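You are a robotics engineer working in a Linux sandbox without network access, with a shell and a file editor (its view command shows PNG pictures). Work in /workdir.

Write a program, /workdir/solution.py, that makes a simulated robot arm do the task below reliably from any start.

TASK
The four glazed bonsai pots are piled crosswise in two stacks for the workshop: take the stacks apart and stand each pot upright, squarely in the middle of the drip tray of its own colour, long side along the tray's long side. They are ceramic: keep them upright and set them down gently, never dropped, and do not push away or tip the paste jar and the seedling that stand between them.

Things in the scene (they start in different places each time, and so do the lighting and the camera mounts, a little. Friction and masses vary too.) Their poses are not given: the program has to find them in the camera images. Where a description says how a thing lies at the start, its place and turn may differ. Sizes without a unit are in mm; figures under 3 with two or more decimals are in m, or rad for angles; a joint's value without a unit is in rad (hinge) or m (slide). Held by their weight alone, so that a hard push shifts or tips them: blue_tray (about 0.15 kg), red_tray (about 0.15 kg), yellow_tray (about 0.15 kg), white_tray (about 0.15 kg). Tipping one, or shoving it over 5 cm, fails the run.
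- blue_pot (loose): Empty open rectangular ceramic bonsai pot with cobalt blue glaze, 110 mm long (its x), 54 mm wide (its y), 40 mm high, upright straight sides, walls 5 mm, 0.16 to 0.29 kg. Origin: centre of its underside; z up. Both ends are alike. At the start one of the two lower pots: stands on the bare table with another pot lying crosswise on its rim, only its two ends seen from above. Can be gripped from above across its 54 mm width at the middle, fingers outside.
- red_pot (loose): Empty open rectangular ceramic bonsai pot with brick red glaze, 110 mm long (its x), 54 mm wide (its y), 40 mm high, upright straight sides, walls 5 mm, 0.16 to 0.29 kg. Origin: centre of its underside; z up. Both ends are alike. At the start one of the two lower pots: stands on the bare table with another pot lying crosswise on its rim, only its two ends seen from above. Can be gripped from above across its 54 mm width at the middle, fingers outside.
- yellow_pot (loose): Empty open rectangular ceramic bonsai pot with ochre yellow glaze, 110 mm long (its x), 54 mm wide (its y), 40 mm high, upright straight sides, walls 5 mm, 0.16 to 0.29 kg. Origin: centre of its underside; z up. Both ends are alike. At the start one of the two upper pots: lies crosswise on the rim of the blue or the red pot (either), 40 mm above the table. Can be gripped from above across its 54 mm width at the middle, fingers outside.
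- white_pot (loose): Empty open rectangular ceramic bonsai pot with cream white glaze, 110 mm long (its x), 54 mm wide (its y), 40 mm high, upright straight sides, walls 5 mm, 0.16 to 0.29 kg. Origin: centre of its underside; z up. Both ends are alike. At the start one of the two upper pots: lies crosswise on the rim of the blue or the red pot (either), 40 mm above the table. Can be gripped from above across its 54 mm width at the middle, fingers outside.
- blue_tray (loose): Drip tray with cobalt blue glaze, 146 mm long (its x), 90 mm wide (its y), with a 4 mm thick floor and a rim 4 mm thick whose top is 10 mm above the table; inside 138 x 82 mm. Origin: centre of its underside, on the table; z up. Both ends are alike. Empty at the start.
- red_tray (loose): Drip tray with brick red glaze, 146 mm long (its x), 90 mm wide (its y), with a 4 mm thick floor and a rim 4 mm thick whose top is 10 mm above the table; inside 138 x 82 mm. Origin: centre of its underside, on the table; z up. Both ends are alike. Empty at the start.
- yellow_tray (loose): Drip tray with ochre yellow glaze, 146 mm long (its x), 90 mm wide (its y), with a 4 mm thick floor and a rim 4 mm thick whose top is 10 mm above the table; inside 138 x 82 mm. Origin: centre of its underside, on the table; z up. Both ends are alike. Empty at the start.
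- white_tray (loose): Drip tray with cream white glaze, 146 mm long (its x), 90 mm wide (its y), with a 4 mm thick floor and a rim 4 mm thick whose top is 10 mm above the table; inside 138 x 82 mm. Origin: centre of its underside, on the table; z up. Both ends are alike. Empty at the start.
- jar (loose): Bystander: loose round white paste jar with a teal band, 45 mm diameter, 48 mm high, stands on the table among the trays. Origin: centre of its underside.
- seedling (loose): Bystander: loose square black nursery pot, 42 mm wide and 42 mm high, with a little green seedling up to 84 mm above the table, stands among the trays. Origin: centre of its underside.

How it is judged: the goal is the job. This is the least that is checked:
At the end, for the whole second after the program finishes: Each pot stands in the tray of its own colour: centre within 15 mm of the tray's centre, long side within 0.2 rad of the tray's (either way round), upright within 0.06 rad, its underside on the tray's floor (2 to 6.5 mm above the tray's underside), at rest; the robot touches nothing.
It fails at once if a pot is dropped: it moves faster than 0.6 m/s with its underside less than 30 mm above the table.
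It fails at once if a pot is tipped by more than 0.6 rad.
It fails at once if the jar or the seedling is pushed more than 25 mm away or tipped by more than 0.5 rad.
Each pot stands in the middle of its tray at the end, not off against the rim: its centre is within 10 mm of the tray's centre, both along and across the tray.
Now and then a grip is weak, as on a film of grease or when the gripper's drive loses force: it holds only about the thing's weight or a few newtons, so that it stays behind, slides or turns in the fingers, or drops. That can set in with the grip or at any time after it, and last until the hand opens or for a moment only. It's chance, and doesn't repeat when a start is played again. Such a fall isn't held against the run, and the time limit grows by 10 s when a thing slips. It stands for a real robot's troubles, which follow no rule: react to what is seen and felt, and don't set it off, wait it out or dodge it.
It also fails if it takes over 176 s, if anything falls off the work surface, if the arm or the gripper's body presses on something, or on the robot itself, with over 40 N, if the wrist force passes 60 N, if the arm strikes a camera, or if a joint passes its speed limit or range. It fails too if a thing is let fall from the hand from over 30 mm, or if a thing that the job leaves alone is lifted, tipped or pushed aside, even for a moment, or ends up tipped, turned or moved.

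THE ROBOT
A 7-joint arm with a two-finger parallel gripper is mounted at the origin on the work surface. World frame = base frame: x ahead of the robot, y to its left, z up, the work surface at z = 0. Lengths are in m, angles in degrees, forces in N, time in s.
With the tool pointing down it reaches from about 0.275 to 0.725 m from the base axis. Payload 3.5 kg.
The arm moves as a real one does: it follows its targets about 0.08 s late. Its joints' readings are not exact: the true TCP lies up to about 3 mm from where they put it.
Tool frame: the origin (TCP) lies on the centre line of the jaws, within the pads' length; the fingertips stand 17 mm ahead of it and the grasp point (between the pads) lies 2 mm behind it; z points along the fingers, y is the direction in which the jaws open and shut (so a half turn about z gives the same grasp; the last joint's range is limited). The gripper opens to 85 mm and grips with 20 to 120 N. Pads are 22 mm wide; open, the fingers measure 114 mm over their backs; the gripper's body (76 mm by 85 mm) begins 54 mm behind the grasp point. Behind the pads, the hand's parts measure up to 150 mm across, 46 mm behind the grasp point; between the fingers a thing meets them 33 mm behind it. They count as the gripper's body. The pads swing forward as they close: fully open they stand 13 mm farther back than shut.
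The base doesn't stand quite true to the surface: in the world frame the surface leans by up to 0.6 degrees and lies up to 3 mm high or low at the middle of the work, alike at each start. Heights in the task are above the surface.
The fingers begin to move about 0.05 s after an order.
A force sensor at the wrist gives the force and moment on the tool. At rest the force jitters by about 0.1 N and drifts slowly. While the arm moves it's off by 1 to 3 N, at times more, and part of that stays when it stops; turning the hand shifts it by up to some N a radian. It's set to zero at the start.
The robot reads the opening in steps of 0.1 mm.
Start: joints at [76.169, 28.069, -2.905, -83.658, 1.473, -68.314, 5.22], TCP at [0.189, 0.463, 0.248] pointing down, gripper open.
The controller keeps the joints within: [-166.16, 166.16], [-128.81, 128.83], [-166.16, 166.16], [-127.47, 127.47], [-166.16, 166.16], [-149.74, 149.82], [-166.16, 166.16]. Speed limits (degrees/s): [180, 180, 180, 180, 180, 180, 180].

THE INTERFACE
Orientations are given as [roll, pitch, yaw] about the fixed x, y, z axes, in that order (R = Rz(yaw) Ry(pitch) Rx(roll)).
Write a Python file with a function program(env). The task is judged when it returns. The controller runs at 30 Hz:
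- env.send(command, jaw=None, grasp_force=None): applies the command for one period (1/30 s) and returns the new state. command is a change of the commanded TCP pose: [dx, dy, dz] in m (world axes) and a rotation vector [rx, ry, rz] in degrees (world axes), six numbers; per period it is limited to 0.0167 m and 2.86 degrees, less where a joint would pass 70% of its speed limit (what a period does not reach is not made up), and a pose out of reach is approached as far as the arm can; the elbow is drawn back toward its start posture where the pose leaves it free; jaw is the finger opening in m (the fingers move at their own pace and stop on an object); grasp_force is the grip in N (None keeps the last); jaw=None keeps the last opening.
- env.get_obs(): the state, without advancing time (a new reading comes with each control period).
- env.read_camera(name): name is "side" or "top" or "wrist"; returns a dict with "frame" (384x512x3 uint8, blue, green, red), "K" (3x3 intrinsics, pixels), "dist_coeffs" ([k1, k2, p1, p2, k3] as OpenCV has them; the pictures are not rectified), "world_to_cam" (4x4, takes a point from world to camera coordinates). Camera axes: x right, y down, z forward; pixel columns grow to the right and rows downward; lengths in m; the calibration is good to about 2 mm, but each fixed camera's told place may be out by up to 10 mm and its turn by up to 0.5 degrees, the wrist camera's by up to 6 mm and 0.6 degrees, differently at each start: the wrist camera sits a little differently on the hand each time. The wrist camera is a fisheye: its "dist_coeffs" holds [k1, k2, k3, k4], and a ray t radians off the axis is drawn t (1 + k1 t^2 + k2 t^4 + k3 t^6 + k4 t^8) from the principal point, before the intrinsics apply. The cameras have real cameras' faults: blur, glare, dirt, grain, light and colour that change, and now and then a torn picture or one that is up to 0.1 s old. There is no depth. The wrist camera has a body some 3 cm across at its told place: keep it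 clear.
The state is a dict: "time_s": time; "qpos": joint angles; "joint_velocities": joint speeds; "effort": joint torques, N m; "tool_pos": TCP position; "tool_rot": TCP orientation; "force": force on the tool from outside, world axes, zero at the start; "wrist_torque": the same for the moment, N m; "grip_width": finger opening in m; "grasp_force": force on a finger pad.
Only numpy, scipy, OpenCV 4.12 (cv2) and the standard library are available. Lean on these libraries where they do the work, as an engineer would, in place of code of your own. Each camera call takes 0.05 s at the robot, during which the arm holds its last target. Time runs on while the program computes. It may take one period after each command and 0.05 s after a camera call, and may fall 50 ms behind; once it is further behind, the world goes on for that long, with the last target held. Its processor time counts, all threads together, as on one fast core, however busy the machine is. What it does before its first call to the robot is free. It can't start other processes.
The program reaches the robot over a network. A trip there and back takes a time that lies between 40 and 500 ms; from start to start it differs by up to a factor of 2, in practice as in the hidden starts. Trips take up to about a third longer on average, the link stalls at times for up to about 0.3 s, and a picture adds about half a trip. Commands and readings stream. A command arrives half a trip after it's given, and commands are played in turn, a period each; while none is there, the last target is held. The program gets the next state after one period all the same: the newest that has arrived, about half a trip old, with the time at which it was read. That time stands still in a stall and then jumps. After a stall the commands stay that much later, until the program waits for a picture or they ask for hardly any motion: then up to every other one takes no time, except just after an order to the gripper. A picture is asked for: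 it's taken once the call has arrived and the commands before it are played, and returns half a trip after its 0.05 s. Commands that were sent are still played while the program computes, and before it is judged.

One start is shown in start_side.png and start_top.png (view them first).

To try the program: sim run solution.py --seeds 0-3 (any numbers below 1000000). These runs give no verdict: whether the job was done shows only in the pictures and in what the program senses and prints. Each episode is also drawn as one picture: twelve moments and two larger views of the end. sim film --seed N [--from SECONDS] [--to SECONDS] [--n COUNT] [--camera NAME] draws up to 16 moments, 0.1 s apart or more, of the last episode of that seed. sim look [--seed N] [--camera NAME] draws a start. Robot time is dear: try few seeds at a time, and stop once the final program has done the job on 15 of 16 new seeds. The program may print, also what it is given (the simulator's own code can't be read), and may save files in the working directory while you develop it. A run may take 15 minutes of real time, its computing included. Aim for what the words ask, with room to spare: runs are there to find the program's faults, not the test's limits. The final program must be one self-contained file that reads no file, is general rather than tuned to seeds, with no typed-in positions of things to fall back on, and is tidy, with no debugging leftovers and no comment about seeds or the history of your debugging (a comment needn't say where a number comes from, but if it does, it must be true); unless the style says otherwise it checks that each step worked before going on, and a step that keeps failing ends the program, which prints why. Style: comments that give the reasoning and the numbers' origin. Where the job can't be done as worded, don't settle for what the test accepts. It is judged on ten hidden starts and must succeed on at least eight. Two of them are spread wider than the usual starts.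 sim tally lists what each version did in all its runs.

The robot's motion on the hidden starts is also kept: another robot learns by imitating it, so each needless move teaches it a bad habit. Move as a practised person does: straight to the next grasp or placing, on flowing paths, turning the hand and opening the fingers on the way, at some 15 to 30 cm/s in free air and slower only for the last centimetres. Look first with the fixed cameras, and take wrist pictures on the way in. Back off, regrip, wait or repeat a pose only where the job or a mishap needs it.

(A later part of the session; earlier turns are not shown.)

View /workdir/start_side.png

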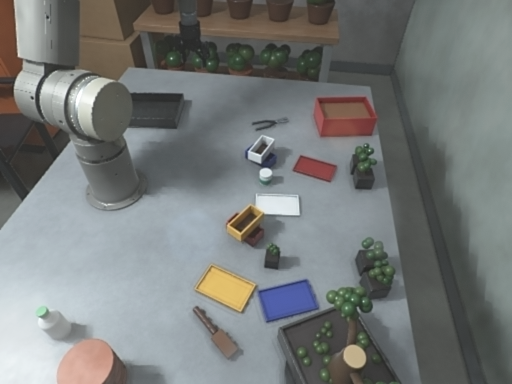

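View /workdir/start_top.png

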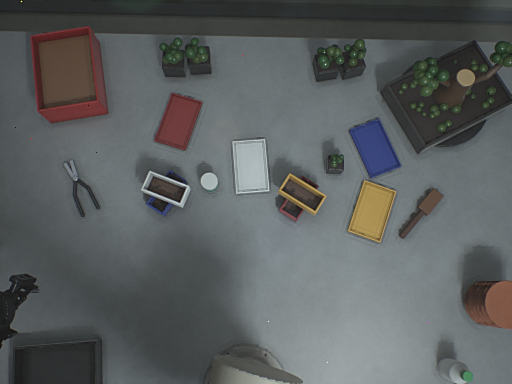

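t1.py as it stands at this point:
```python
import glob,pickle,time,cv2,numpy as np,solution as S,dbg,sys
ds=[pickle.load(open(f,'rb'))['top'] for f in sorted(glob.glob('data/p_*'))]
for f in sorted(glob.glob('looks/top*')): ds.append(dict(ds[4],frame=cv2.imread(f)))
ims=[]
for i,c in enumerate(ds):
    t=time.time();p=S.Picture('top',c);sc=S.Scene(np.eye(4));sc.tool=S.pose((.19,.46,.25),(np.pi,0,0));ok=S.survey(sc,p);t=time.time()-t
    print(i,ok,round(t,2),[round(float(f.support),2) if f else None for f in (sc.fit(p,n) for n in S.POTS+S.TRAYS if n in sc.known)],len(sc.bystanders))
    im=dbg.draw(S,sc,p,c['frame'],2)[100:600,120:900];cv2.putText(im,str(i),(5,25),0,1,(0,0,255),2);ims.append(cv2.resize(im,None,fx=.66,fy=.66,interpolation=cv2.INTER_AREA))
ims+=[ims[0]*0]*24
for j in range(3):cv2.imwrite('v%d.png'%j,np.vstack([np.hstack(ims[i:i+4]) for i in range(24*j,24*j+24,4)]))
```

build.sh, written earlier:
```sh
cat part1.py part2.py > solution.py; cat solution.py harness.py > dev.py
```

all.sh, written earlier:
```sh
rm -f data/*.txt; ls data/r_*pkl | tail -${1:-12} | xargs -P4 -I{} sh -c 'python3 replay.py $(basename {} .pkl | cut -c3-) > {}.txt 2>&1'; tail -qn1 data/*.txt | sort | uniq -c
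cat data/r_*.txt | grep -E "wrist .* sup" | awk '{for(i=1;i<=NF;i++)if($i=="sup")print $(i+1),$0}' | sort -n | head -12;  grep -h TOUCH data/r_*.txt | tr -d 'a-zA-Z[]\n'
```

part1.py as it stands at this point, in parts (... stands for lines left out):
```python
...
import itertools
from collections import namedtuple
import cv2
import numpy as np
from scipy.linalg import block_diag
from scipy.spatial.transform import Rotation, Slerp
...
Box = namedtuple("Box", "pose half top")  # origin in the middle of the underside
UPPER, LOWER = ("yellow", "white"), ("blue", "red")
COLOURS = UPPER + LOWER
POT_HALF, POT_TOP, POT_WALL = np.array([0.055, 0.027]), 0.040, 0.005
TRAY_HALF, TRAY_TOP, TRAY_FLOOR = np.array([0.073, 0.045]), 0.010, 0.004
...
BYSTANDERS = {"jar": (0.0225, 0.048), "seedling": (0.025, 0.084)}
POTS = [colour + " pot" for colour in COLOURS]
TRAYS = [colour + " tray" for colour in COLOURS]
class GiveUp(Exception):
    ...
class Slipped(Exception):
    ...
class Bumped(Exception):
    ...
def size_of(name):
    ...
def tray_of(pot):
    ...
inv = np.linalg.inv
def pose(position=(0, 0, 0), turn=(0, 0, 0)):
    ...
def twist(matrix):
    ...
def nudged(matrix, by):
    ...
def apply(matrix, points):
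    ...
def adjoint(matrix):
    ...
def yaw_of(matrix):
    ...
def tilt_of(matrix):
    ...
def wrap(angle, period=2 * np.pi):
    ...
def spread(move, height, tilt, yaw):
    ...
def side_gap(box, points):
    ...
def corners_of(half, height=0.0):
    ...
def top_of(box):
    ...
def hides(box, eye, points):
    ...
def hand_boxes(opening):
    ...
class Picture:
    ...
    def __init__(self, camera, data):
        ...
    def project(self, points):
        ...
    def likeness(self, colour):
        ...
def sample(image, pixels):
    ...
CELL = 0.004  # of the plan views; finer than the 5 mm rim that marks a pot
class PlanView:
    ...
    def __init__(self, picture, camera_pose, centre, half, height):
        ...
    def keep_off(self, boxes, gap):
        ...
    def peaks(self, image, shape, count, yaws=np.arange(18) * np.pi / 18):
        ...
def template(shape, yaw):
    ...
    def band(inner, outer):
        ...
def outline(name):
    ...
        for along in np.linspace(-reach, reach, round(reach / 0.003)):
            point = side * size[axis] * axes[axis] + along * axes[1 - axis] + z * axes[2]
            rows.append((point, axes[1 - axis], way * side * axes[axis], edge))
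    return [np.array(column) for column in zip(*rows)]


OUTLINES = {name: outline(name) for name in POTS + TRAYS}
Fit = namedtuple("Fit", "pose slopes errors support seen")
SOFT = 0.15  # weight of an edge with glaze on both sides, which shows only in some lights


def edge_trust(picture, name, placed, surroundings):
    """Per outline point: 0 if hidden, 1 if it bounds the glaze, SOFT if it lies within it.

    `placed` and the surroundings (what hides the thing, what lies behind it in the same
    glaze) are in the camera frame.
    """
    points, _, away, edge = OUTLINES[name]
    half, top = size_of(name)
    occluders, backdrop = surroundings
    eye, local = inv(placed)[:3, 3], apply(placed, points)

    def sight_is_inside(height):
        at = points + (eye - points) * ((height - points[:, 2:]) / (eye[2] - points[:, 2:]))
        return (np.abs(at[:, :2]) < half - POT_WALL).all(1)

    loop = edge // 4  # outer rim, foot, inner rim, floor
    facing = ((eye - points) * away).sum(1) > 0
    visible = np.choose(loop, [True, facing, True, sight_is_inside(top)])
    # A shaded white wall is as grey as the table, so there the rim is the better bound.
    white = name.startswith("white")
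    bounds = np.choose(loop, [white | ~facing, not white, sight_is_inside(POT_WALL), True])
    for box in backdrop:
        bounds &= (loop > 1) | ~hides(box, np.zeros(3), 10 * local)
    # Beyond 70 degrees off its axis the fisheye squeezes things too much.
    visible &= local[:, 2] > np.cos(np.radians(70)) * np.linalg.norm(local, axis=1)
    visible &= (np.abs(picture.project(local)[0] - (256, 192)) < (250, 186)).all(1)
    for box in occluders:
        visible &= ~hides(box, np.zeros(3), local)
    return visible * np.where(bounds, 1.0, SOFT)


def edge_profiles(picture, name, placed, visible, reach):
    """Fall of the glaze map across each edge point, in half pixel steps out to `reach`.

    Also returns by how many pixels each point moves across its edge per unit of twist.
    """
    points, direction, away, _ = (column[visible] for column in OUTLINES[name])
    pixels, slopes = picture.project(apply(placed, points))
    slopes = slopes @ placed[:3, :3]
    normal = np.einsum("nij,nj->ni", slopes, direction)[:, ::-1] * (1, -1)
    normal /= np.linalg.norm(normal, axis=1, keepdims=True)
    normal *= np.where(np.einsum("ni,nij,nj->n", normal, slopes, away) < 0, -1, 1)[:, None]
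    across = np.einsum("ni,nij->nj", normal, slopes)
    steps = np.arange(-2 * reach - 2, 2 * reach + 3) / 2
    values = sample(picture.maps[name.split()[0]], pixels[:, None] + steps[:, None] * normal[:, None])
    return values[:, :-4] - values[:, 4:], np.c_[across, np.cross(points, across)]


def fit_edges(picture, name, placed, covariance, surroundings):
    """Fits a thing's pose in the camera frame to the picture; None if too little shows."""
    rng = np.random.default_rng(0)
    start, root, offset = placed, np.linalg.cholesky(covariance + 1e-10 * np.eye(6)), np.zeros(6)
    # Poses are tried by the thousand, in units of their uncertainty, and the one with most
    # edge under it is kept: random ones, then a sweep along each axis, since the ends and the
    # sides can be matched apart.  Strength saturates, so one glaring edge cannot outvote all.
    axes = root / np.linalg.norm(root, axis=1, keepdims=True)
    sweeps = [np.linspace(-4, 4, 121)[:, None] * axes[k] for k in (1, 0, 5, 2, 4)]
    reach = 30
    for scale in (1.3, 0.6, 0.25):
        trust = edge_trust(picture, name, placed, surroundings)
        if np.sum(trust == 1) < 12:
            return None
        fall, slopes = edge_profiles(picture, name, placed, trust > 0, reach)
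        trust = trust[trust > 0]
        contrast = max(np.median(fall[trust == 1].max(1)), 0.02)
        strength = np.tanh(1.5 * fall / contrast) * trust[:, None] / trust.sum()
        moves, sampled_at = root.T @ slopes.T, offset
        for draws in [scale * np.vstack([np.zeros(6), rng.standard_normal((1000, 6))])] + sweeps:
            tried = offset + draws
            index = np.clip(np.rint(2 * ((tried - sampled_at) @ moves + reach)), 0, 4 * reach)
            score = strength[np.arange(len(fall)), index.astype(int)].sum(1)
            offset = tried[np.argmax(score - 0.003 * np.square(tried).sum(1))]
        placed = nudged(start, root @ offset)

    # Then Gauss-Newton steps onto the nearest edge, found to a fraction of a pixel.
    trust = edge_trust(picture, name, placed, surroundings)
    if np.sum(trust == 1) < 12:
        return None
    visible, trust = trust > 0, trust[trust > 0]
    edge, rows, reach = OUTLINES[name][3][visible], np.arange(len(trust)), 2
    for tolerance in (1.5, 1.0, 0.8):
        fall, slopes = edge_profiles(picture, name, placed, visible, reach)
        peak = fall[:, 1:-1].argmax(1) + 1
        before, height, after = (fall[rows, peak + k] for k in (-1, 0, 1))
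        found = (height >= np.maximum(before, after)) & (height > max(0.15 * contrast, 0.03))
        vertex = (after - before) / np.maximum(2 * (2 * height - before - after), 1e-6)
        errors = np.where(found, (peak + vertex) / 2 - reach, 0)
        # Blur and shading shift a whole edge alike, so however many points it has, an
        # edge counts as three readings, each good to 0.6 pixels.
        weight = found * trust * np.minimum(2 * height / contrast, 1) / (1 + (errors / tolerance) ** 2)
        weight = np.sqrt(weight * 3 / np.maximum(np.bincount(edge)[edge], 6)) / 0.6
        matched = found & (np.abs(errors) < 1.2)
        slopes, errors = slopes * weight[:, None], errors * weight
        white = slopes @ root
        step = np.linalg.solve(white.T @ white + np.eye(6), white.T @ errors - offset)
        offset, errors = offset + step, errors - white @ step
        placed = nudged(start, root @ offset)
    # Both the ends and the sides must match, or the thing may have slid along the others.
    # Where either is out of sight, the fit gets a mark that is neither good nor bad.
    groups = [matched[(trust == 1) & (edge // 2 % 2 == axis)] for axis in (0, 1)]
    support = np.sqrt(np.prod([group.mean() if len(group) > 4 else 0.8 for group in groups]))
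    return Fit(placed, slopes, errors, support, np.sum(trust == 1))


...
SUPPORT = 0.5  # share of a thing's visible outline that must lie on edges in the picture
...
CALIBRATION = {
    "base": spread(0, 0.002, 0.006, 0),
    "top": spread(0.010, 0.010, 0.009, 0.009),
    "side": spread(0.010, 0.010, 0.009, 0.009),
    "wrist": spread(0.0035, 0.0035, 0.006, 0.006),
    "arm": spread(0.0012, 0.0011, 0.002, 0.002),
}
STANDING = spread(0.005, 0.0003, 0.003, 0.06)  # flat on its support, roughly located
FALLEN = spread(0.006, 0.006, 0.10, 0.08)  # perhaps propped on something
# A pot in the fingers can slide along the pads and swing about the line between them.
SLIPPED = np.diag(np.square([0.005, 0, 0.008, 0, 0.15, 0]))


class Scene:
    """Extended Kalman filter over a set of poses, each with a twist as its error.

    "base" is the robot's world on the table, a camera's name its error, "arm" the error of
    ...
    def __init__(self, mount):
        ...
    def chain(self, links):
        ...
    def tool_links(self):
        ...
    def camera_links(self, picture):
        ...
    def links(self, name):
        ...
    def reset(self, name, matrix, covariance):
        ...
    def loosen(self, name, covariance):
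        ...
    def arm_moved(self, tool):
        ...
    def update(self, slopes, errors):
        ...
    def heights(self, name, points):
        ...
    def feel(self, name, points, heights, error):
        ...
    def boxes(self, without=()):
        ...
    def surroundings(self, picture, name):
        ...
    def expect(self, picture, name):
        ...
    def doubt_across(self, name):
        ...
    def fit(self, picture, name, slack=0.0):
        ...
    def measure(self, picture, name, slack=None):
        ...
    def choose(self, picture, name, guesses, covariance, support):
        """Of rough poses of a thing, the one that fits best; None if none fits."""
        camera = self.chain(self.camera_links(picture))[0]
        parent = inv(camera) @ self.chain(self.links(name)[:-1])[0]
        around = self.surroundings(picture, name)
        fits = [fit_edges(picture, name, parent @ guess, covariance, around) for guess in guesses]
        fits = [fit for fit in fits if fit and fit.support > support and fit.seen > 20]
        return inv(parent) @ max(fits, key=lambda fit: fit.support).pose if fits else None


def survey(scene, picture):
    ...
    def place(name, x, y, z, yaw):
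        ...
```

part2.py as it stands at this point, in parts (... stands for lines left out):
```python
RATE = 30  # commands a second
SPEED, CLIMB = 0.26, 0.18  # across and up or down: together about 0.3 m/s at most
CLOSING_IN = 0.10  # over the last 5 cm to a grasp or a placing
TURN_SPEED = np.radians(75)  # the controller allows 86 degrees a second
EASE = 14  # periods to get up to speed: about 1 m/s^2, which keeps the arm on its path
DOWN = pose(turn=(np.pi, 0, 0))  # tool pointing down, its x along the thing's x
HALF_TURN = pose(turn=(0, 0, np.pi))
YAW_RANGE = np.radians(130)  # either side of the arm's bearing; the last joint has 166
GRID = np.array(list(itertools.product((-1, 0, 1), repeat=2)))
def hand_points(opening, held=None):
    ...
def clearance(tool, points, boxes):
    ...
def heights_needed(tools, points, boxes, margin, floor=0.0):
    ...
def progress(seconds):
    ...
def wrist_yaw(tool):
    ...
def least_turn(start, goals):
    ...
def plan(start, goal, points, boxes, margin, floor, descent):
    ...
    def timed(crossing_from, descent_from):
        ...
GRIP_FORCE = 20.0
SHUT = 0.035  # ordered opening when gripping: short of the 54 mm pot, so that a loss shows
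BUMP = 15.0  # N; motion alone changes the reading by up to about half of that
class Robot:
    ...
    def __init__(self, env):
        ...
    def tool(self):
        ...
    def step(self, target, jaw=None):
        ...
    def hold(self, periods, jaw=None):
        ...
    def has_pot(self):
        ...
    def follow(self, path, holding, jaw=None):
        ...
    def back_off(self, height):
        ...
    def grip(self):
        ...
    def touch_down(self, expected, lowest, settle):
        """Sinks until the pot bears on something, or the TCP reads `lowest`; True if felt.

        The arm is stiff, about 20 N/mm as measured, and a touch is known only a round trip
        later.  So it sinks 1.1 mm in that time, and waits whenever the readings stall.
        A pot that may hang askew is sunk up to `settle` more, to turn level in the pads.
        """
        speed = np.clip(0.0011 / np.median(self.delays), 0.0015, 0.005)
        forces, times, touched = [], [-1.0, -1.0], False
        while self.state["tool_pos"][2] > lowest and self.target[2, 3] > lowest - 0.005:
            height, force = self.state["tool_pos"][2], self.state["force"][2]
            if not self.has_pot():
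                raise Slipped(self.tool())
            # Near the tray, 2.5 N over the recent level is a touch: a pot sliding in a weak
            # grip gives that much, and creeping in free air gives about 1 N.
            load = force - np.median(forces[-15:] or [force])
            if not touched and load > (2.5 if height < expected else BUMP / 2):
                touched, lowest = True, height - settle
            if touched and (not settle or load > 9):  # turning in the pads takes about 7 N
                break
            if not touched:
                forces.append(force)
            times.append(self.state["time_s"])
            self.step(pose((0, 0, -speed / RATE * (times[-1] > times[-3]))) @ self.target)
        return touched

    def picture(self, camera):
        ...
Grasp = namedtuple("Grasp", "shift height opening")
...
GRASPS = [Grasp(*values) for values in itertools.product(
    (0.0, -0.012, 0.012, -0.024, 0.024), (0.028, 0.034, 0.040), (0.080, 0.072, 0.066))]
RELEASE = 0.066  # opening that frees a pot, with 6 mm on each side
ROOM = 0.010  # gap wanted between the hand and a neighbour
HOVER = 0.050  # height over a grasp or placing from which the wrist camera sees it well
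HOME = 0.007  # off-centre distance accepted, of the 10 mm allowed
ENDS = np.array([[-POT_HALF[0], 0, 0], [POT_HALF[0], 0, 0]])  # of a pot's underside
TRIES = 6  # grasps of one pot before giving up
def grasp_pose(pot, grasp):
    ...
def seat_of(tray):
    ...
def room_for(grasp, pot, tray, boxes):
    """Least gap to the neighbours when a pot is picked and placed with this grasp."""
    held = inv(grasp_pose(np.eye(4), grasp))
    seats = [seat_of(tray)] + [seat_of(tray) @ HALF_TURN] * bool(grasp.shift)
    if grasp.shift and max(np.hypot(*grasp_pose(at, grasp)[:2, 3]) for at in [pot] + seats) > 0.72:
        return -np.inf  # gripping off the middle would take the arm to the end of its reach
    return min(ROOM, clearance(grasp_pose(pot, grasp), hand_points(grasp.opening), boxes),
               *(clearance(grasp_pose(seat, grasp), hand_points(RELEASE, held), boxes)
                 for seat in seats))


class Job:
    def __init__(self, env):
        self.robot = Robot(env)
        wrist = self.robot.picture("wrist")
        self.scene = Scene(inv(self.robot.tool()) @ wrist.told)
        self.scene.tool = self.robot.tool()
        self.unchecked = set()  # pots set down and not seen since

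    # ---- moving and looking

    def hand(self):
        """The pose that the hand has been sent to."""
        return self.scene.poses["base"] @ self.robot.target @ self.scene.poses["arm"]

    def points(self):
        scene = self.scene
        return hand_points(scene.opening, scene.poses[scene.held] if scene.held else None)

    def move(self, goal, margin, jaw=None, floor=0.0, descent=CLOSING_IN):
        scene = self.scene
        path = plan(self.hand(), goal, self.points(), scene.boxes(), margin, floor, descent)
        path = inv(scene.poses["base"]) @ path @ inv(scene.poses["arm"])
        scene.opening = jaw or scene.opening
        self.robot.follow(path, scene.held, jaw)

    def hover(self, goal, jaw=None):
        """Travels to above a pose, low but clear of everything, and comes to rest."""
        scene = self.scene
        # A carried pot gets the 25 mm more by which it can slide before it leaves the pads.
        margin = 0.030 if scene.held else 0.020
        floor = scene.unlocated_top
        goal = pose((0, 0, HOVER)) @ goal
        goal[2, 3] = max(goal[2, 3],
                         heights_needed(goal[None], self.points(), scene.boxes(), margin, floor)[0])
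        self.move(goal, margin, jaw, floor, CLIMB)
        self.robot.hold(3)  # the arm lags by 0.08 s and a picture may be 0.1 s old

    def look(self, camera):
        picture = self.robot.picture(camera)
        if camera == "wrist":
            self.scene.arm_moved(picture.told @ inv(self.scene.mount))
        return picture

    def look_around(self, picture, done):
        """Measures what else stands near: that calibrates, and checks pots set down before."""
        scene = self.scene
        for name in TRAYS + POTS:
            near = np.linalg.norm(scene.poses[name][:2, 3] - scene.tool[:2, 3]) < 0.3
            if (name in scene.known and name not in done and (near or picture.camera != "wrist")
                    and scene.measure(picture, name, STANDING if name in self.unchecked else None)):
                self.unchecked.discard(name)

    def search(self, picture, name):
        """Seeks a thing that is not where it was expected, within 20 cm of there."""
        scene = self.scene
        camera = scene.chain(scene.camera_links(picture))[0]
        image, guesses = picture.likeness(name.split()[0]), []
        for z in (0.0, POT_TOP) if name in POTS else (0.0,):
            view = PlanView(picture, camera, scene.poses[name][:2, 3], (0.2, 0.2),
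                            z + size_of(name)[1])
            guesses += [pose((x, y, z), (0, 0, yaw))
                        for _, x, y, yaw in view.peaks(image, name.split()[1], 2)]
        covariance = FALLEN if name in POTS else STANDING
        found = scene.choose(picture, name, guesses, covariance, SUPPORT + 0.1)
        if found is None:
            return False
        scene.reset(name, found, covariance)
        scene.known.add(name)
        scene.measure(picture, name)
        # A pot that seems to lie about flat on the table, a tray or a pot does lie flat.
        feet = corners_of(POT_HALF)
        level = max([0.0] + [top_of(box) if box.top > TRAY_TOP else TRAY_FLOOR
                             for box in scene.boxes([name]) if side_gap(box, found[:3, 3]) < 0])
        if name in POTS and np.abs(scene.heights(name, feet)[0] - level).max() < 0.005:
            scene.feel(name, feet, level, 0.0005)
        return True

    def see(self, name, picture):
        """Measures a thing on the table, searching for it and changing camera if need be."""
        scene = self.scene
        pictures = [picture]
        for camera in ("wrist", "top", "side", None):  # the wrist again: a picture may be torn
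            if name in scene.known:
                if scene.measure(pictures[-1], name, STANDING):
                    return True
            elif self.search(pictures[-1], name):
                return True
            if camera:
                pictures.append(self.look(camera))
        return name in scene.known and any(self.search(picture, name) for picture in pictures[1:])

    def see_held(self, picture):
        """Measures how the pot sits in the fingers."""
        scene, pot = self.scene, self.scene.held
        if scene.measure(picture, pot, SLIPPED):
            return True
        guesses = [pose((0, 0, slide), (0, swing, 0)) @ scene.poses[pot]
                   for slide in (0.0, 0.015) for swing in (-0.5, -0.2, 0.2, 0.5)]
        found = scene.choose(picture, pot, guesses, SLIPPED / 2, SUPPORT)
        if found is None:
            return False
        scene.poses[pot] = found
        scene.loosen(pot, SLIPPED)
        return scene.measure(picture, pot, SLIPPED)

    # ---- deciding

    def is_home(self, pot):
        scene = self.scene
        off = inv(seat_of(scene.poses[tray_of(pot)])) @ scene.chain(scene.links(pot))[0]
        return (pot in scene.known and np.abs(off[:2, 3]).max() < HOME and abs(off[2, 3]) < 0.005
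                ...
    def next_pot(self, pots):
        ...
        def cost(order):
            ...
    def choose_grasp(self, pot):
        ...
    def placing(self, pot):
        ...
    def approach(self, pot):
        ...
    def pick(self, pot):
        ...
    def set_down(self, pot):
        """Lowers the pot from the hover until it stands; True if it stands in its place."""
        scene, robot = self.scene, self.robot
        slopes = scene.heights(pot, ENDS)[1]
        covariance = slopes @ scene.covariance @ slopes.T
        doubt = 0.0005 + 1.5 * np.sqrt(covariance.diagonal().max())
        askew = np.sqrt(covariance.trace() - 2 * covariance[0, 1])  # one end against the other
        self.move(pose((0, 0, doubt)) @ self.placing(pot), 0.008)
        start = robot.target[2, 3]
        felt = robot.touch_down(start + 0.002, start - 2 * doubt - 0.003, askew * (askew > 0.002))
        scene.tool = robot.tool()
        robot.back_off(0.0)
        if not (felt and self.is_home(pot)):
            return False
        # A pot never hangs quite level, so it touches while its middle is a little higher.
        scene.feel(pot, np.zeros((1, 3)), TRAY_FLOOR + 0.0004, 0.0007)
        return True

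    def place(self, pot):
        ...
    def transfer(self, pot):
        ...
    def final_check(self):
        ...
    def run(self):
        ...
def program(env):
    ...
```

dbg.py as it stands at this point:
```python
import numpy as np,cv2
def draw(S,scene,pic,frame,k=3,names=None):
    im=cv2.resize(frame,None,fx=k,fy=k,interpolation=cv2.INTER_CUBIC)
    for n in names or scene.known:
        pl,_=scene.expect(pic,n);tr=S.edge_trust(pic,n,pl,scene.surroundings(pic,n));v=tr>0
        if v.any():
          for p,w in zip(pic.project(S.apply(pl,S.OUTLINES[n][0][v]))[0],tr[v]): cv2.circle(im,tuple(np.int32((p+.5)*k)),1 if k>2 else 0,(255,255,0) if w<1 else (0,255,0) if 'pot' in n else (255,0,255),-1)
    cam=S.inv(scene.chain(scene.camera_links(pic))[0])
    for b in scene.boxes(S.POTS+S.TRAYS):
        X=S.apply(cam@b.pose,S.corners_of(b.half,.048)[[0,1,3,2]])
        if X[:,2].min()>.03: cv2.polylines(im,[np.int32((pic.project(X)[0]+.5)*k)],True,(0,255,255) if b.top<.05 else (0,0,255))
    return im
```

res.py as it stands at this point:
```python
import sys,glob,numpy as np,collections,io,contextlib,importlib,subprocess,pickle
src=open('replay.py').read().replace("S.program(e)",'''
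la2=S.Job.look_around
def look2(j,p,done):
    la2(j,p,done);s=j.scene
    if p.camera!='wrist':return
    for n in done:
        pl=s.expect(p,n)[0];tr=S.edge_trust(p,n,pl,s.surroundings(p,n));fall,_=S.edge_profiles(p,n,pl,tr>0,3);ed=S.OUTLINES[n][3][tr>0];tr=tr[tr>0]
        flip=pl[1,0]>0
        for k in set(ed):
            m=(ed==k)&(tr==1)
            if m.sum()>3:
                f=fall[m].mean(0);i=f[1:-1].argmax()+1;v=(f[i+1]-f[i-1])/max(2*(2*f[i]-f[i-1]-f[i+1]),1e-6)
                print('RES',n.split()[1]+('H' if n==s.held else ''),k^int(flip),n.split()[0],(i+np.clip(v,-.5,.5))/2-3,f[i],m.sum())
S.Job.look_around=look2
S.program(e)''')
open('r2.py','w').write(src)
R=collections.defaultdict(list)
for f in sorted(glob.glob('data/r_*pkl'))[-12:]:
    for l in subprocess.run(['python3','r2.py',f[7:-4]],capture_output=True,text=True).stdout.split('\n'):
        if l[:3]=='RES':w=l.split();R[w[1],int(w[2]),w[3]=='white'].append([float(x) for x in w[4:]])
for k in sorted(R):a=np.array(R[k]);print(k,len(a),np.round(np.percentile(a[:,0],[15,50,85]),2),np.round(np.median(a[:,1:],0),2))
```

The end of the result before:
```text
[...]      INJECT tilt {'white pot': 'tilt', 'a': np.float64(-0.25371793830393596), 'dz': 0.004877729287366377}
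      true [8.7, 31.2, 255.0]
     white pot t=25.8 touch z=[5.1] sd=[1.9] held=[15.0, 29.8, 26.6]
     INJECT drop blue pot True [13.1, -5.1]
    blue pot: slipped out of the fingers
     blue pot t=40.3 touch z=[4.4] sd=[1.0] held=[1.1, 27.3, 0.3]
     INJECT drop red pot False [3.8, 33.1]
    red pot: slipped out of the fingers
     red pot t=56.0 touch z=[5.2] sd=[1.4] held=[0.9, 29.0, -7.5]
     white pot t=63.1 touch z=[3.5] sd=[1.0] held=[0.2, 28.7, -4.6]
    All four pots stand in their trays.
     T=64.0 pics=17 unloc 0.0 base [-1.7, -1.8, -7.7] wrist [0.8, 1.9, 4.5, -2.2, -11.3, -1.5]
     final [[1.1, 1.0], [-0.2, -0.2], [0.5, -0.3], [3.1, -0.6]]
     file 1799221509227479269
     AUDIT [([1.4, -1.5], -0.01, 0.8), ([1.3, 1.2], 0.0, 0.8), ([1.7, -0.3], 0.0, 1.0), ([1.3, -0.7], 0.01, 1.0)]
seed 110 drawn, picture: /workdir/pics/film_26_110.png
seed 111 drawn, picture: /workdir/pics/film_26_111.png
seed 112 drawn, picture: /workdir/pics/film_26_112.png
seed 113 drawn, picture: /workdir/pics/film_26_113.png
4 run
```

```bash
cd /workdir; cat > held.py <<'E'
import pickle,glob,cv2,numpy as np,solution as S,dbg,sys
np.set_printoptions(precision=1,suppress=True,linewidth=200)
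# (file, colour, wrist error, true held x,z,pitch)
C=[('509080566233','white',[-0.8,-3.9,2.2,0.8,-0.6,1.9],[11.6,38.6,177.7]),('509198006377','blue',[-1.6,-0.8,0.4,1.2,-0.6,10.4],[-10.9,38.1,-251]),('509193788016','yellow',[-3.8,-0.2,1.3,2.1,-0.4,10.0],[-14,37.4,-329]),('509227479269','white',[0.8,1.9,4.5,-2.2,-11.3,-1.5],[8.7,31.2,255])]
ims=[]
for f,c,w,tr in C:
    d=pickle.load(open(glob.glob('data/r_*%s.pkl'%f)[0],'rb'));o=d['calls'][0][1]
    g=[i for i,l in enumerate(d['log']) if l[1]['jaw']==S.SHUT][2];pc=[p for p in d['pics'] if p['k']>g][0]
    T=S.pose(o['tool_pos'],S.Rotation.from_euler('xyz',o['tool_rot'],degrees=True).as_rotvec())
    s=S.Scene(S.inv(T)@S.inv(d['pics'][0]['world_to_cam']));p=S.Picture('wrist',pc);s.arm_moved(p.told@S.inv(s.mount));n=c+' pot'
    s.reset('wrist',S.nudged(np.eye(4),np.array(w)/1000),S.spread(.001,.001,.003,.003));s.held=n;s.opening=.054;s.known={n,c+' tray'}
    s.poses[c+' tray']=S.pose((*s.tool[:2,3],0),(0,0,S.yaw_of(s.tool)))
    cov=np.diag(np.square([.003,.0005,.001,.008,.01,.008]))
    s.reset(n,S.pose((tr[0]/1e3,0,tr[1]/1e3),(0,tr[2]/1e3,0))@S.DOWN,cov);a=dbg.draw(S,s,p,pc['frame'],4,[n])[560:1050,820:1250]
    ft=s.fit(p,n)
    s.reset(n,S.pose((0,0,.028))@S.DOWN,cov);j=S.Job.__new__(S.Job);j.scene=s;r=j.see_held(p)
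    print(c,tr,r,S.twist(s.poses[n]@S.DOWN)[[0,2,4]]*1000,np.sqrt(s.covariance[s.slot[n],s.slot[n]].diagonal())[[0,2,4]]*1000,'true sup',round(ft.support,2),'est sup',round(s.fit(p,n).support,2))
    ims.append(np.vstack([a,dbg.draw(S,s,p,pc['frame'],4,[n])[560:1050,820:1250]]))
cv2.imwrite('v.png',np.hstack(ims))
E
python3 held.py
```

View /workdir/v.png

```text
white [11.6, 38.6, 177.7] True [ 10.   38.1 163.4] [ 1.4  1.6 11.2] true sup 0.99 est sup 0.97
blue [-10.9, 38.1, -251] True [  -7.1   42.8 -137.9] [ 1.2  2.3 34.6] true sup 0.96 est sup 0.91
yellow [-14, 37.4, -329] True [  -7.4   41.1 -251.3] [ 1.2  2.3 59.9] true sup 0.79 est sup 0.77
white [8.7, 31.2, 255] True [16.2 25.8 60. ] [ 1.2  1.6 18. ] true sup 0.69 est sup 0.61
```

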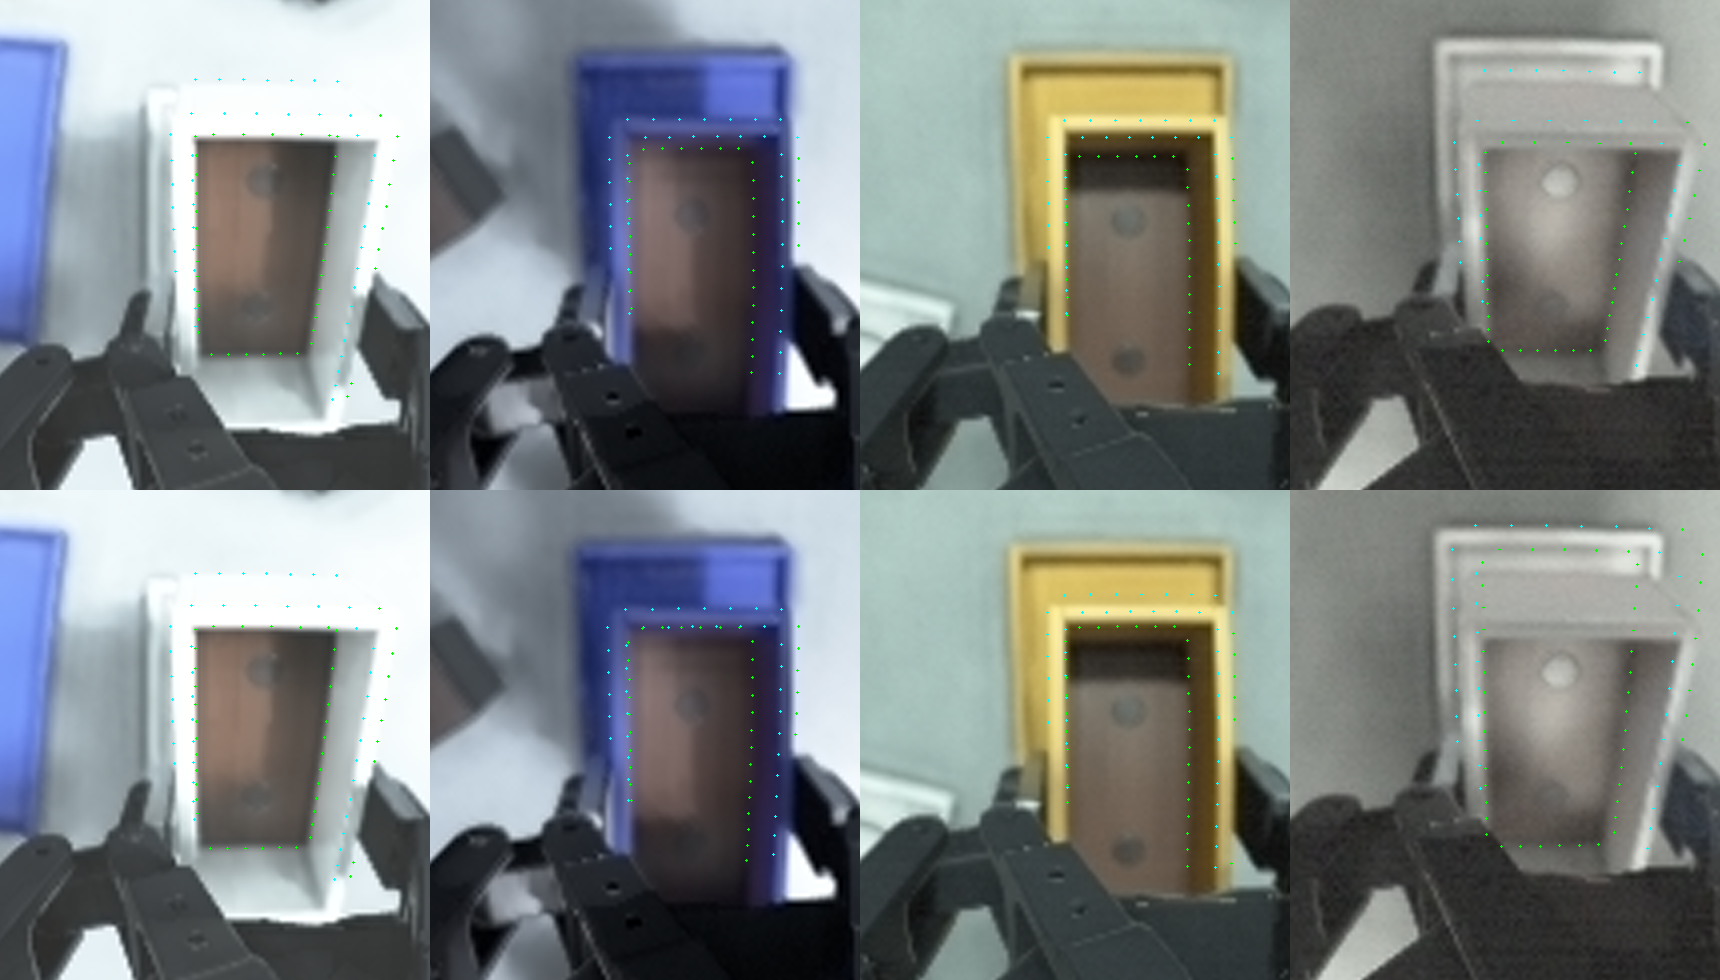

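```bash
cd /workdir; python3 - <<'E'
def rep(a,b):
    global s
    assert s.count(a)==1,a
    s=s.replace(a,b)
s=open('part1.py').read()
rep('"pose slopes errors support seen"','"pose slopes errors support score seen"')
rep("support, np.sum(trust == 1))","support, score, np.sum(trust == 1))")
rep("    return Fit(placed","    score = np.average(np.tanh(2.5 * fall[:, 2 * reach] / contrast), weights=trust)\n    return Fit(placed")
rep("key=lambda fit: fit.support","key=lambda fit: fit.score")
rep('''SLIPPED = np.diag(np.square([0.005, 0, 0.008, 0, 0.15, 0]))''','''PADS = adjoint(pose((0, 0, 0.028)))
SLIPPED = PADS @ np.diag(np.square([0.004, 0, 0.008, 0, 0.15, 0])) @ PADS.T''')
rep("SOFT = 0.15","SOFT = float(__import__('os').environ.get('SOFT',.3))")
open('part1.py','w').write(s)
s=open('part2.py').read()
a=s.index("        if scene.measure(picture, pot, SLIPPED):");b=s.index("    # ---- deciding")
s=s[:a]+'''        before = scene.poses[pot]
        if scene.measure(picture, pot, SLIPPED):
            change = twist(inv(before) @ scene.poses[pot])
            if np.linalg.norm(change[:3]) < 0.005 and abs(change[4]) < 0.05:
                return True
        # It has shifted.  A shaded inner wall can then pass for the floor, so the fit is
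        # started from a range of slides and swings.
        guesses = [pose((0, 0, slide)) @ pose(turn=(0, swing, 0)) @ before
                   for slide in (0.002, 0.012) for swing in np.linspace(-0.5, 0.5, 7)]
        found = scene.choose(picture, pot, guesses, SLIPPED / 2, SUPPORT)
        if found is None:
            return False
        scene.poses[pot] = found
        scene.loosen(pot, SLIPPED / 4)
        return scene.measure(picture, pot)

'''+s[b:]
rep("askew * (askew > 0.002))","2 * askew * (askew > 0.002))")
rep("load > 9):  # turning in the pads takes about 7 N","load > 10):  # turning in the pads takes about 7 N")
open('part2.py','w').write(s)
E
sh build.sh; for s in .15 .3 .5; do SOFT=$s python3 held.py; done; for s in .3 .5; do SOFT=$s OMP_NUM_THREADS=1 sh all.sh 16;echo; grep -h "HELD" data/*.txt | awk '{gsub(/[\[\]]/," ");a=$(NF-3);z=$(NF-5); if($NF=="LOOSE"){print;next}; n++;s+=a;q+=a*a;zz+=z*z}END{print n,s/n,sqrt(q/n),sqrt(zz/n)}'; done
```

```text
white [11.6, 38.6, 177.7] True [ 10.3  37.9 166. ] [ 1.3  1.5 10.7] true sup 0.99 est sup 0.97
blue [-10.9, 38.1, -251] True [  -7.4   43.3 -146.5] [ 1.2  2.2 32.6] true sup 0.96 est sup 0.89
yellow [-14, 37.4, -329] True [  -7.3   40.3 -310.6] [ 1.3  2.4 64.9] true sup 0.79 est sup 0.79
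white [8.7, 31.2, 255] True [  7.5  32.4 191.9] [ 1.3  1.5 10.7] true sup 0.69 est sup 0.66
white [11.6, 38.6, 177.7] True [ 10.   38.3 163.6] [ 1.3  1.4 10. ] true sup 0.97 est sup 0.97
blue [-10.9, 38.1, -251] True [  -7.6   45.1 -140.3] [ 1.3  2.1 25.9] true sup 0.92 est sup 0.8
yellow [-14, 37.4, -329] True [  -7.4   41.2 -292.1] [ 1.3  2.5 68.7] true sup 0.76 est sup 0.78
white [8.7, 31.2, 255] True [  7.3  32.7 191.7] [ 1.3  1.4 10.3] true sup 0.41 est sup 0.62
white [11.6, 38.6, 177.7] True [  9.9  38.5 162. ] [1.3 1.4 9.6] true sup 0.97 est sup 0.97
blue [-10.9, 38.1, -251] True [  -7.7   46.  -138. ] [ 1.2  1.9 21.9] true sup 0.83 est sup 0.79
yellow [-14, 37.4, -329] True [  -7.6   42.4 -257.9] [ 1.2  2.3 57.5] true sup 0.77 est sup 0.77
white [8.7, 31.2, 255] True [  7.3  32.8 192.2] [ 1.3  1.3 10.2] true sup 0.44 est sup 0.62
     10 All four pots stand in their trays.
      6 Stopped: log ends.
0.00    wrist yellow pot HELD False sup 0.00 n 37 innov [0. 0. 0. 0. 0. 0.] rms 0.00 
0.29    wrist blue pot  False sup 0.29 n 42 innov [ 3.1 -1.9 -0.3  0.5  0.6 19.2] rms 2.37 
0.41    wrist white pot  False sup 0.41 n 52 innov [-3.9  7.4  0.4  0.7  0.6 10.2] rms 1.91 
0.46    wrist yellow pot HELD False sup 0.46 n 46 innov [ 0.7 -4.1 -2.3  0.4  9.4  0.9] rms 1.55 
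0.48    wrist blue pot  False sup 0.48 n 41 innov [ 1.2 -0.7 -0.5  0.  -2.1 -4.3] rms 2.38 
0.57    wrist yellow pot  True sup 0.57 n 56 innov [ 4.2  2.3 -0.1  0.8 -0.2 16.3] rms 2.90 
0.60    wrist blue pot  True sup 0.60 n 74 innov [ 1.5 -0.3 -0.7  2.1  1.7 15.5] rms 3.37 
0.62    wrist red pot HELD True sup 0.62 n 44 innov [  1.6  -0.   -1.4  -2.8 -17.    4.1] rms 2.23 
0.63    wrist yellow pot HELD True sup 0.63 n 45 innov [ 0.  -1.1  0.4  0.2 33.2  1. ] rms 1.60 
0.64    wrist yellow pot HELD True sup 0.64 n 45 innov [-1.2 -2.6  0.2 -1.4 48.6 -0.4] rms 1.85 
0.65    wrist red pot HELD True sup 0.65 n 40 innov [  2.3  -0.1   1.1  -1.7 -30.4  -2.5] rms 1.57 
0.66    wrist blue pot HELD True sup 0.66 n 48 innov [-1.2 -0.1 -6.7 -3.  37.2  1.8] rms 2.22 
   4.1   3.2   4.5   4.5   7.7   4.2   4.   7.8   4.8   4.8   2.9   3.4   4.1   3.5   4.1   2.7   2.3   3.8   6.2   3.6   7.9   3.   2.   3.5   5.1   5.4   5.1   4.2   7.   5.2   4.3   3.7   8.4   1.8   3.5   4.6   6.   6.1   6.2   4.2   4.   4.1   2.4   3.8   4.8   3.5
   wrist red pot HELD True sup 0.82 n 35 innov   -4.1   0.3   3.8   0.9 114.3  -4.3  rms 2.42 LOOSE
   wrist yellow pot HELD True sup 0.88 n 36 innov   -4.9  -3.4   3.2  -0.1 124.2  -4.1  rms 1.84 LOOSE
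   wrist white pot HELD True sup 1.00 n 34 innov   -4.3   0.1   2.1   1.1 104.7  -1.3  rms 2.13 LOOSE
45 26.2089 48.1475 2.28532
      8 All four pots stand in their trays.
      8 Stopped: log ends.
0.00    wrist red pot  False sup 0.00 n 49 innov [  5.4   0.1   1.1   2.4  -0.2 -14.9] rms 1.39 
0.00    wrist yellow pot  False sup 0.00 n 34 innov [13.2 -1.  -0.1 -0.1  0.8 11.6] rms 2.15 
0.00    wrist yellow pot HELD False sup 0.00 n 39 innov [ 0. -0.  0.  0. -0. -0.] rms 0.00 
0.12    wrist yellow pot  False sup 0.12 n 51 innov [ -1.2 -16.8  -0.9  -1.3   1.    7.2] rms 1.51 
0.29    wrist blue pot  False sup 0.29 n 42 innov [ 3.  -2.2 -0.3  0.6  0.7 19.5] rms 2.54 
0.38    wrist white pot  False sup 0.38 n 51 innov [-3.9  7.5  0.1  0.4 -0.2  2. ] rms 2.39 
0.44    wrist yellow pot HELD False sup 0.44 n 48 innov [ 7.4 -5.2  1.9 -0.8 85.1 -2.3] rms 2.04 
0.47    wrist yellow pot HELD False sup 0.47 n 46 innov [ 0.7 -3.9 -2.6  0.8  4.2  1. ] rms 1.78 
0.50    wrist yellow pot HELD False sup 0.50 n 44 innov [ 5.3 -2.2  0.1 -0.8 50.   0.3] rms 1.78 
0.53    wrist yellow pot  True sup 0.53 n 16 innov [-1.3  8.9 -0.5  1.2  0.6 70.6] rms 1.63 
0.55    wrist yellow pot  True sup 0.55 n 56 innov [  6.7   0.5  -0.2  -0.7   0.3 -23.6] rms 2.14 
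0.57    wrist red pot HELD True sup 0.57 n 42 innov [ 3.5 -0.   2.1 -0.1 30.  -6.3] rms 2.12 
   3.9   2.9   4.5   4.3   7.7   7.3   3.6   8.   10.9   5.   3.   3.   3.8   3.3   4.1   3.6   2.4   3.4   6.2   3.5   8.1   8.   6.9   5.1   3.   7.2   5.   6.6   3.3   5.1   1.7   4.4   4.8   5.8   6.4   6.1   4.1   6.   2.6   1.5   3.2   4.4   1.4
   wrist yellow pot HELD True sup 0.89 n 33 innov   -5.7  -0.1   3.    3.3 116.6  -5.   rms 2.49 LOOSE
   wrist red pot HELD True sup 0.78 n 33 innov   -4.8   0.3   4.3   1.2 126.6  -3.3  rms 2.55 LOOSE
   wrist white pot HELD True sup 0.96 n 34 innov   -4.5   0.6   1.9   7.2 107.9  -4.8  rms 2.44 LOOSE
   wrist red pot HELD True sup 0.91 n 35 innov  -3.8 -0.   0.8  2.6 98.5 -0.6  rms 2.25 LOOSE
   wrist white pot HELD True sup 0.90 n 38 innov   -4.5   0.1   2.1   3.9 103.4  -2.8  rms 2.35 LOOSE
   wrist white pot HELD True sup 1.00 n 34 innov   -4.4   0.1   2.4   2.  108.3  -1.2  rms 2.24 LOOSE
39 22.4205 42.9331 2.50077
```

```bash
cd /workdir; mkdir -p inj; mv data/r_17992215091* data/r_1799221509080* data/r_1799221509227* inj/; sed -i "s#data/r_\*#inj/r_*#" held.py; for s in .02 .07 .15; do echo SOFT $s; SOFT=$s python3 held.py;  SOFT=$s OMP_NUM_THREADS=1 sh all.sh 12 | sed -n '1,5p;$p';echo; grep -h "HELD" data/*.txt | awk '{gsub(/[\[\]]/," ");a=$(NF-3);z=$(NF-5); if($NF=="LOOSE"){print;next}; n++;s+=a;q+=a*a;zz+=z*z}END{print n,s/n,sqrt(q/n),sqrt(zz/n)}'; done
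```

```text
SOFT .02
white [11.6, 38.6, 177.7] True [ 10.5  37.3 169.8] [ 1.4  1.6 11.2] true sup 0.97 est sup 0.99
blue [-10.9, 38.1, -251] True [  -7.5   42.9 -200.2] [ 1.2  2.2 54. ] true sup 0.93 est sup 0.89
yellow [-14, 37.4, -329] True [  -7.2   39.5 -332.3] [ 1.3  2.7 75.4] true sup 0.79 est sup 0.78
white [8.7, 31.2, 255] True [  5.7  32.9 227.1] [ 1.4  1.5 11. ] true sup 0.69 est sup 0.69
     12 All four pots stand in their trays.
0.39    wrist white pot  False sup 0.39 n 51 innov [-3.5  7.1  0.5  0.9  0.8  9.2] rms 1.50 
0.52    wrist red pot  True sup 0.52 n 41 innov [ 0.3 -0.8  0.3  0.   0.9  3.1] rms 1.15 
0.58    wrist yellow pot  True sup 0.58 n 56 innov [ 4.   1.9 -0.   0.7 -0.8  4.4] rms 2.97 
0.59    wrist red pot HELD True sup 0.59 n 45 innov [ 0.3  0.3  1.2 -2.1 20.5  0.4] rms 1.92 
   4.1   3.7   4.6   4.7   8.4   4.7   4.4   3.9   5.   4.9   3.3   3.3   4.6   3.8   4.3   2.8   2.4   5.2   6.5   3.4   8.   2.9   2.7   3.6   5.2   6.1   4.9   5.4   7.5   2.9   2.5   4.5   7.3   5.4   4.8   4.5   4.9   2.1   3.5   5.   5.6   4.7   6.1   4.7   4.3   5.3   2.7   4.2
48 24.4479 38.4287 2.02541
SOFT .07
white [11.6, 38.6, 177.7] True [ 10.4  37.5 168.4] [ 1.4  1.5 11. ] true sup 0.97 est sup 0.99
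blue [-10.9, 38.1, -251] True [  -7.3   42.9 -161.9] [ 1.3  2.3 44.8] true sup 0.94 est sup 0.93
yellow [-14, 37.4, -329] True [  -7.3   40.1 -314.9] [ 1.3  2.5 67.8] true sup 0.79 est sup 0.79
white [8.7, 31.2, 255] True [  7.6  31.8 195.5] [ 1.4  1.5 11.3] true sup 0.69 est sup 0.72
     12 All four pots stand in their trays.
0.38    wrist white pot  False sup 0.38 n 52 innov [-3.6  7.2  0.5  0.9  0.7  9.3] rms 1.59 
0.52    wrist red pot  True sup 0.52 n 41 innov [ 0.3 -0.8  0.2  0.   1.   3.3] rms 1.36 
0.62    wrist blue pot  True sup 0.62 n 72 innov [ 1.6 -0.5 -0.8  1.9  1.4 17.6] rms 3.39 
0.64    wrist red pot  True sup 0.64 n 48 innov [ 0.2 -1.2  0.1 -0.1  0.9 -5.1] rms 2.08 
   4.1   3.8   4.5   4.7   8.2   4.6   4.4   3.9   5.   5.   3.2   3.2   4.6   3.8   4.3   2.7   2.2   5.1   6.6   3.5   8.   3.   2.1   3.5   5.4   5.9   5.   5.1   7.4   2.9   2.4   4.2   7.3   5.6   4.8   4.5   5.   2.   3.5   5.   5.7   4.6   6.5   4.5   4.2   3.5   2.5   4.2
48 26.4896 41.0107 2.04669
SOFT .15
white [11.6, 38.6, 177.7] True [ 10.3  37.9 166. ] [ 1.3  1.5 10.7] true sup 0.99 est sup 0.97
blue [-10.9, 38.1, -251] True [  -7.4   43.3 -146.5] [ 1.2  2.2 32.6] true sup 0.96 est sup 0.89
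yellow [-14, 37.4, -329] True [  -7.3   40.3 -310.6] [ 1.3  2.4 64.9] true sup 0.79 est sup 0.79
white [8.7, 31.2, 255] True [  7.5  32.4 191.9] [ 1.3  1.5 10.7] true sup 0.69 est sup 0.66
     12 All four pots stand in their trays.
0.38    wrist white pot  False sup 0.38 n 52 innov [-3.6  7.3  0.4  0.9  0.7 10.2] rms 1.73 
0.52    wrist red pot  True sup 0.52 n 41 innov [ 0.4 -0.7  0.2 -0.   1.   4.2] rms 1.54 
0.61    wrist blue pot  True sup 0.61 n 72 innov [ 1.7 -0.6 -0.7  2.   1.4 10.9] rms 3.34 
0.63    wrist yellow pot  True sup 0.63 n 56 innov [ 4.1  2.  -0.2  0.4 -0.1  1.5] rms 3.12 
   4.3   3.4   4.5   4.7   8.2   4.4   4.5   4.   5.   5.   3.   3.2   4.4   3.7   4.1   2.9   2.2   3.9   6.5   3.6   8.   2.9   2.1   3.4   5.3   5.8   5.2   4.8   7.4   2.8   2.3   4.2   7.3   5.6   4.6   4.6   5.   1.6   3.7   5.   6.   4.1   6.1   4.3   4.1   3.7   2.5   3.9
48 27.1042 44.243 2.06831
```

```bash
cd /workdir; python3 - <<'E'
def rep(a,b):
    global s
    assert s.count(a)==1,a
    s=s.replace(a,b)
s=open('part1.py').read()
import re
s=re.sub(r"SOFT = .*\n","",s)
rep('''def edge_trust(picture, name, placed, surroundings):
    """Per outline point: 0 if hidden, 1 if it bounds the glaze, SOFT if it lies within it.

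    `placed` and the surroundings (what hides the thing, what lies behind it in the same
    glaze) are in the camera frame.
''','''def clear_edges(picture, name, placed, surroundings):
    """Which outline points are in view and have the glaze on one side only.

    An edge with glaze on both sides comes and goes with the light.  `placed` and the
    surroundings (what hides the thing, what lies behind it in its glaze) are in the camera frame.
''')
a=s.index("    visible = np.choose(loop, [True, facing");b=s.index("    # Beyond 70")
s=s[:a]+'''    # A shaded white wall is as grey as the table, so there the rim is the bound, not the foot.
    foot = facing & ("white" not in name)
    visible = np.choose(loop, [~foot, foot, sight_is_inside(POT_WALL), sight_is_inside(top)])
    for box in backdrop:
        visible &= (loop > 1) | ~hides(box, np.zeros(3), 10 * local)
'''+s[b:]
rep("return visible * np.where(bounds, 1.0, SOFT)","return visible")
s=s.replace('''trust = edge_trust(picture, name, placed, surroundings)''','''visible = clear_edges(picture, name, placed, surroundings)''').replace("if np.sum(trust == 1) < 12","if visible.sum() < 12")
rep('''placed, trust > 0, reach)
        trust = trust[trust > 0]
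        contrast = max(np.median(fall[trust == 1].max(1)), 0.02)
        strength = np.tanh(1.5 * fall / contrast) * trust[:, None] / trust.sum()''','''placed, visible, reach)
        contrast = max(np.median(fall.max(1)), 0.02)
        strength = np.tanh(1.5 * fall / contrast)''')
rep("index.astype(int)].sum(1)","index.astype(int)].mean(1)")
rep("    visible, trust = trust > 0, trust[trust > 0]\n","")
rep("np.arange(len(trust)), 2","np.arange(visible.sum()), 2")
rep("found * trust * ","found * ")
rep("matched[(trust == 1) & (edge // 2 % 2 == axis)]","matched[edge // 2 % 2 == axis]")
rep("np.average(np.tanh(2.5 * fall[:, 2 * reach] / contrast), weights=trust)","np.tanh(2.5 * fall[:, 2 * reach] / contrast).mean()")
rep("np.sum(trust == 1))","len(rows))")
open('part1.py','w').write(s)
s=open('dbg.py').read();s=s.replace("S.edge_trust","S.clear_edges");open('dbg.py','w').write(s)
E
sh build.sh; python3 held.py; OMP_NUM_THREADS=1 sh all.sh 12 | sed -n '1,6p;$p'; echo; python3 t1.py | awk '$2=="False" || /0\.[0-5]/' | cut -c1-90
cat > lean.py <<'E'
import pickle,glob,numpy as np
A=[];b=[]
for k,f in enumerate(sorted(glob.glob('data/r_*pkl'))[2:]):
    L=pickle.load(open(f,'rb'))['log'];g=None
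    for i,(c,kw,o) in enumerate(L):
        if kw['jaw']==.035:g=next((l[2] for l in L[i:] if l[2]['grasp_force']>15),None)
        if kw['jaw']==.066 and g is not None and o['grasp_force']>15:
            if abs(L[i-12][2]['grasp_force']-g['grasp_force'])<2:
                p,q=g['tool_pos'],L[i-1][2]['tool_pos'];A.append([*(q-p)[:2],1]);b.append(q[2]-p[2]-.004+.04*(p[2]>.055))
            g=None
A=np.array(A);b=np.array(b);m=abs(b)<.007;x=np.linalg.lstsq(A[m],b[m],rcond=None)[0];print(x*1000,np.round((b-A@x)*1000,1),(b-A@x)[m].std())
E
python3 lean.py
```

```text
white [11.6, 38.6, 177.7] True [ 10.6  37.2 170.1] [ 1.4  1.6 11.2] true sup 0.97 est sup 0.99
blue [-10.9, 38.1, -251] True [  -7.2   41.2 -286.3] [ 1.3  2.5 72.2] true sup 0.91 est sup 0.88
yellow [-14, 37.4, -329] True [  -7.1   39.4 -332.2] [ 1.3  2.7 69.4] true sup 0.8 est sup 0.77
white [8.7, 31.2, 255] True [  0.2  30.3 122.2] [ 2.3  2.1 41.7] true sup 0.69 est sup 0.69
     12 All four pots stand in their trays.
0.38    wrist white pot  False sup 0.38 n 51 innov [-3.5  7.   0.5  1.   0.8  4.7] rms 1.43 
0.48    wrist red pot  False sup 0.48 n 41 innov [ 0.3 -0.8 -0.  -0.   0.   1.3] rms 0.42 
0.57    wrist yellow pot  True sup 0.57 n 56 innov [ 4.2  1.9 -0.1  0.6 -0.5 -4.8] rms 3.00 
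0.60    wrist red pot HELD True sup 0.60 n 44 innov [ 0.3  0.3  1.4 -2.3 21.8  0.6] rms 1.81 
0.61    wrist blue pot  True sup 0.61 n 72 innov [ 1.7 -0.2 -0.8  1.6  0.9 25.4] rms 3.25 
   4.   3.7   4.7   4.7   8.1   4.7   4.6   3.9   5.   5.   3.1   3.3   4.7   3.8   4.2   2.7   2.3   5.2   6.6   3.4   8.   2.8   2.3   3.6   4.4   6.4   4.8   5.6   7.4   2.9   2.5   4.5   7.3   5.5   4.7   4.5   4.8   2.   3.7   5.1   5.7   4.8   6.8   4.6   4.3   4.7   2.6   4.2
13 True 0.79 [0.75, 0.8, 0.56, 0.8, 1.0, 1.0, 1.0, 1.0] 2
[-3.13580297  2.66883681  0.09892461] [ 0.1 -0.1 -0.2 -0.1 -0.1 -0.1 -0.2 -0.  -0.3 -0.1 -0.1 -0.2  0.3  0.3
  2.5 -0.2  2.5  0.  -0.  -0.  -4.3 -0.2 -0.2 -0.1  0.1  0.4 -0.1 -0.3
 -0.5  1.7 -0.3 -0.2 -0.2 -0.3  0.1 -0.1  0.2  0.3  0.1 -0.2  0.1 -0.3] 0.0009172008514377272
```

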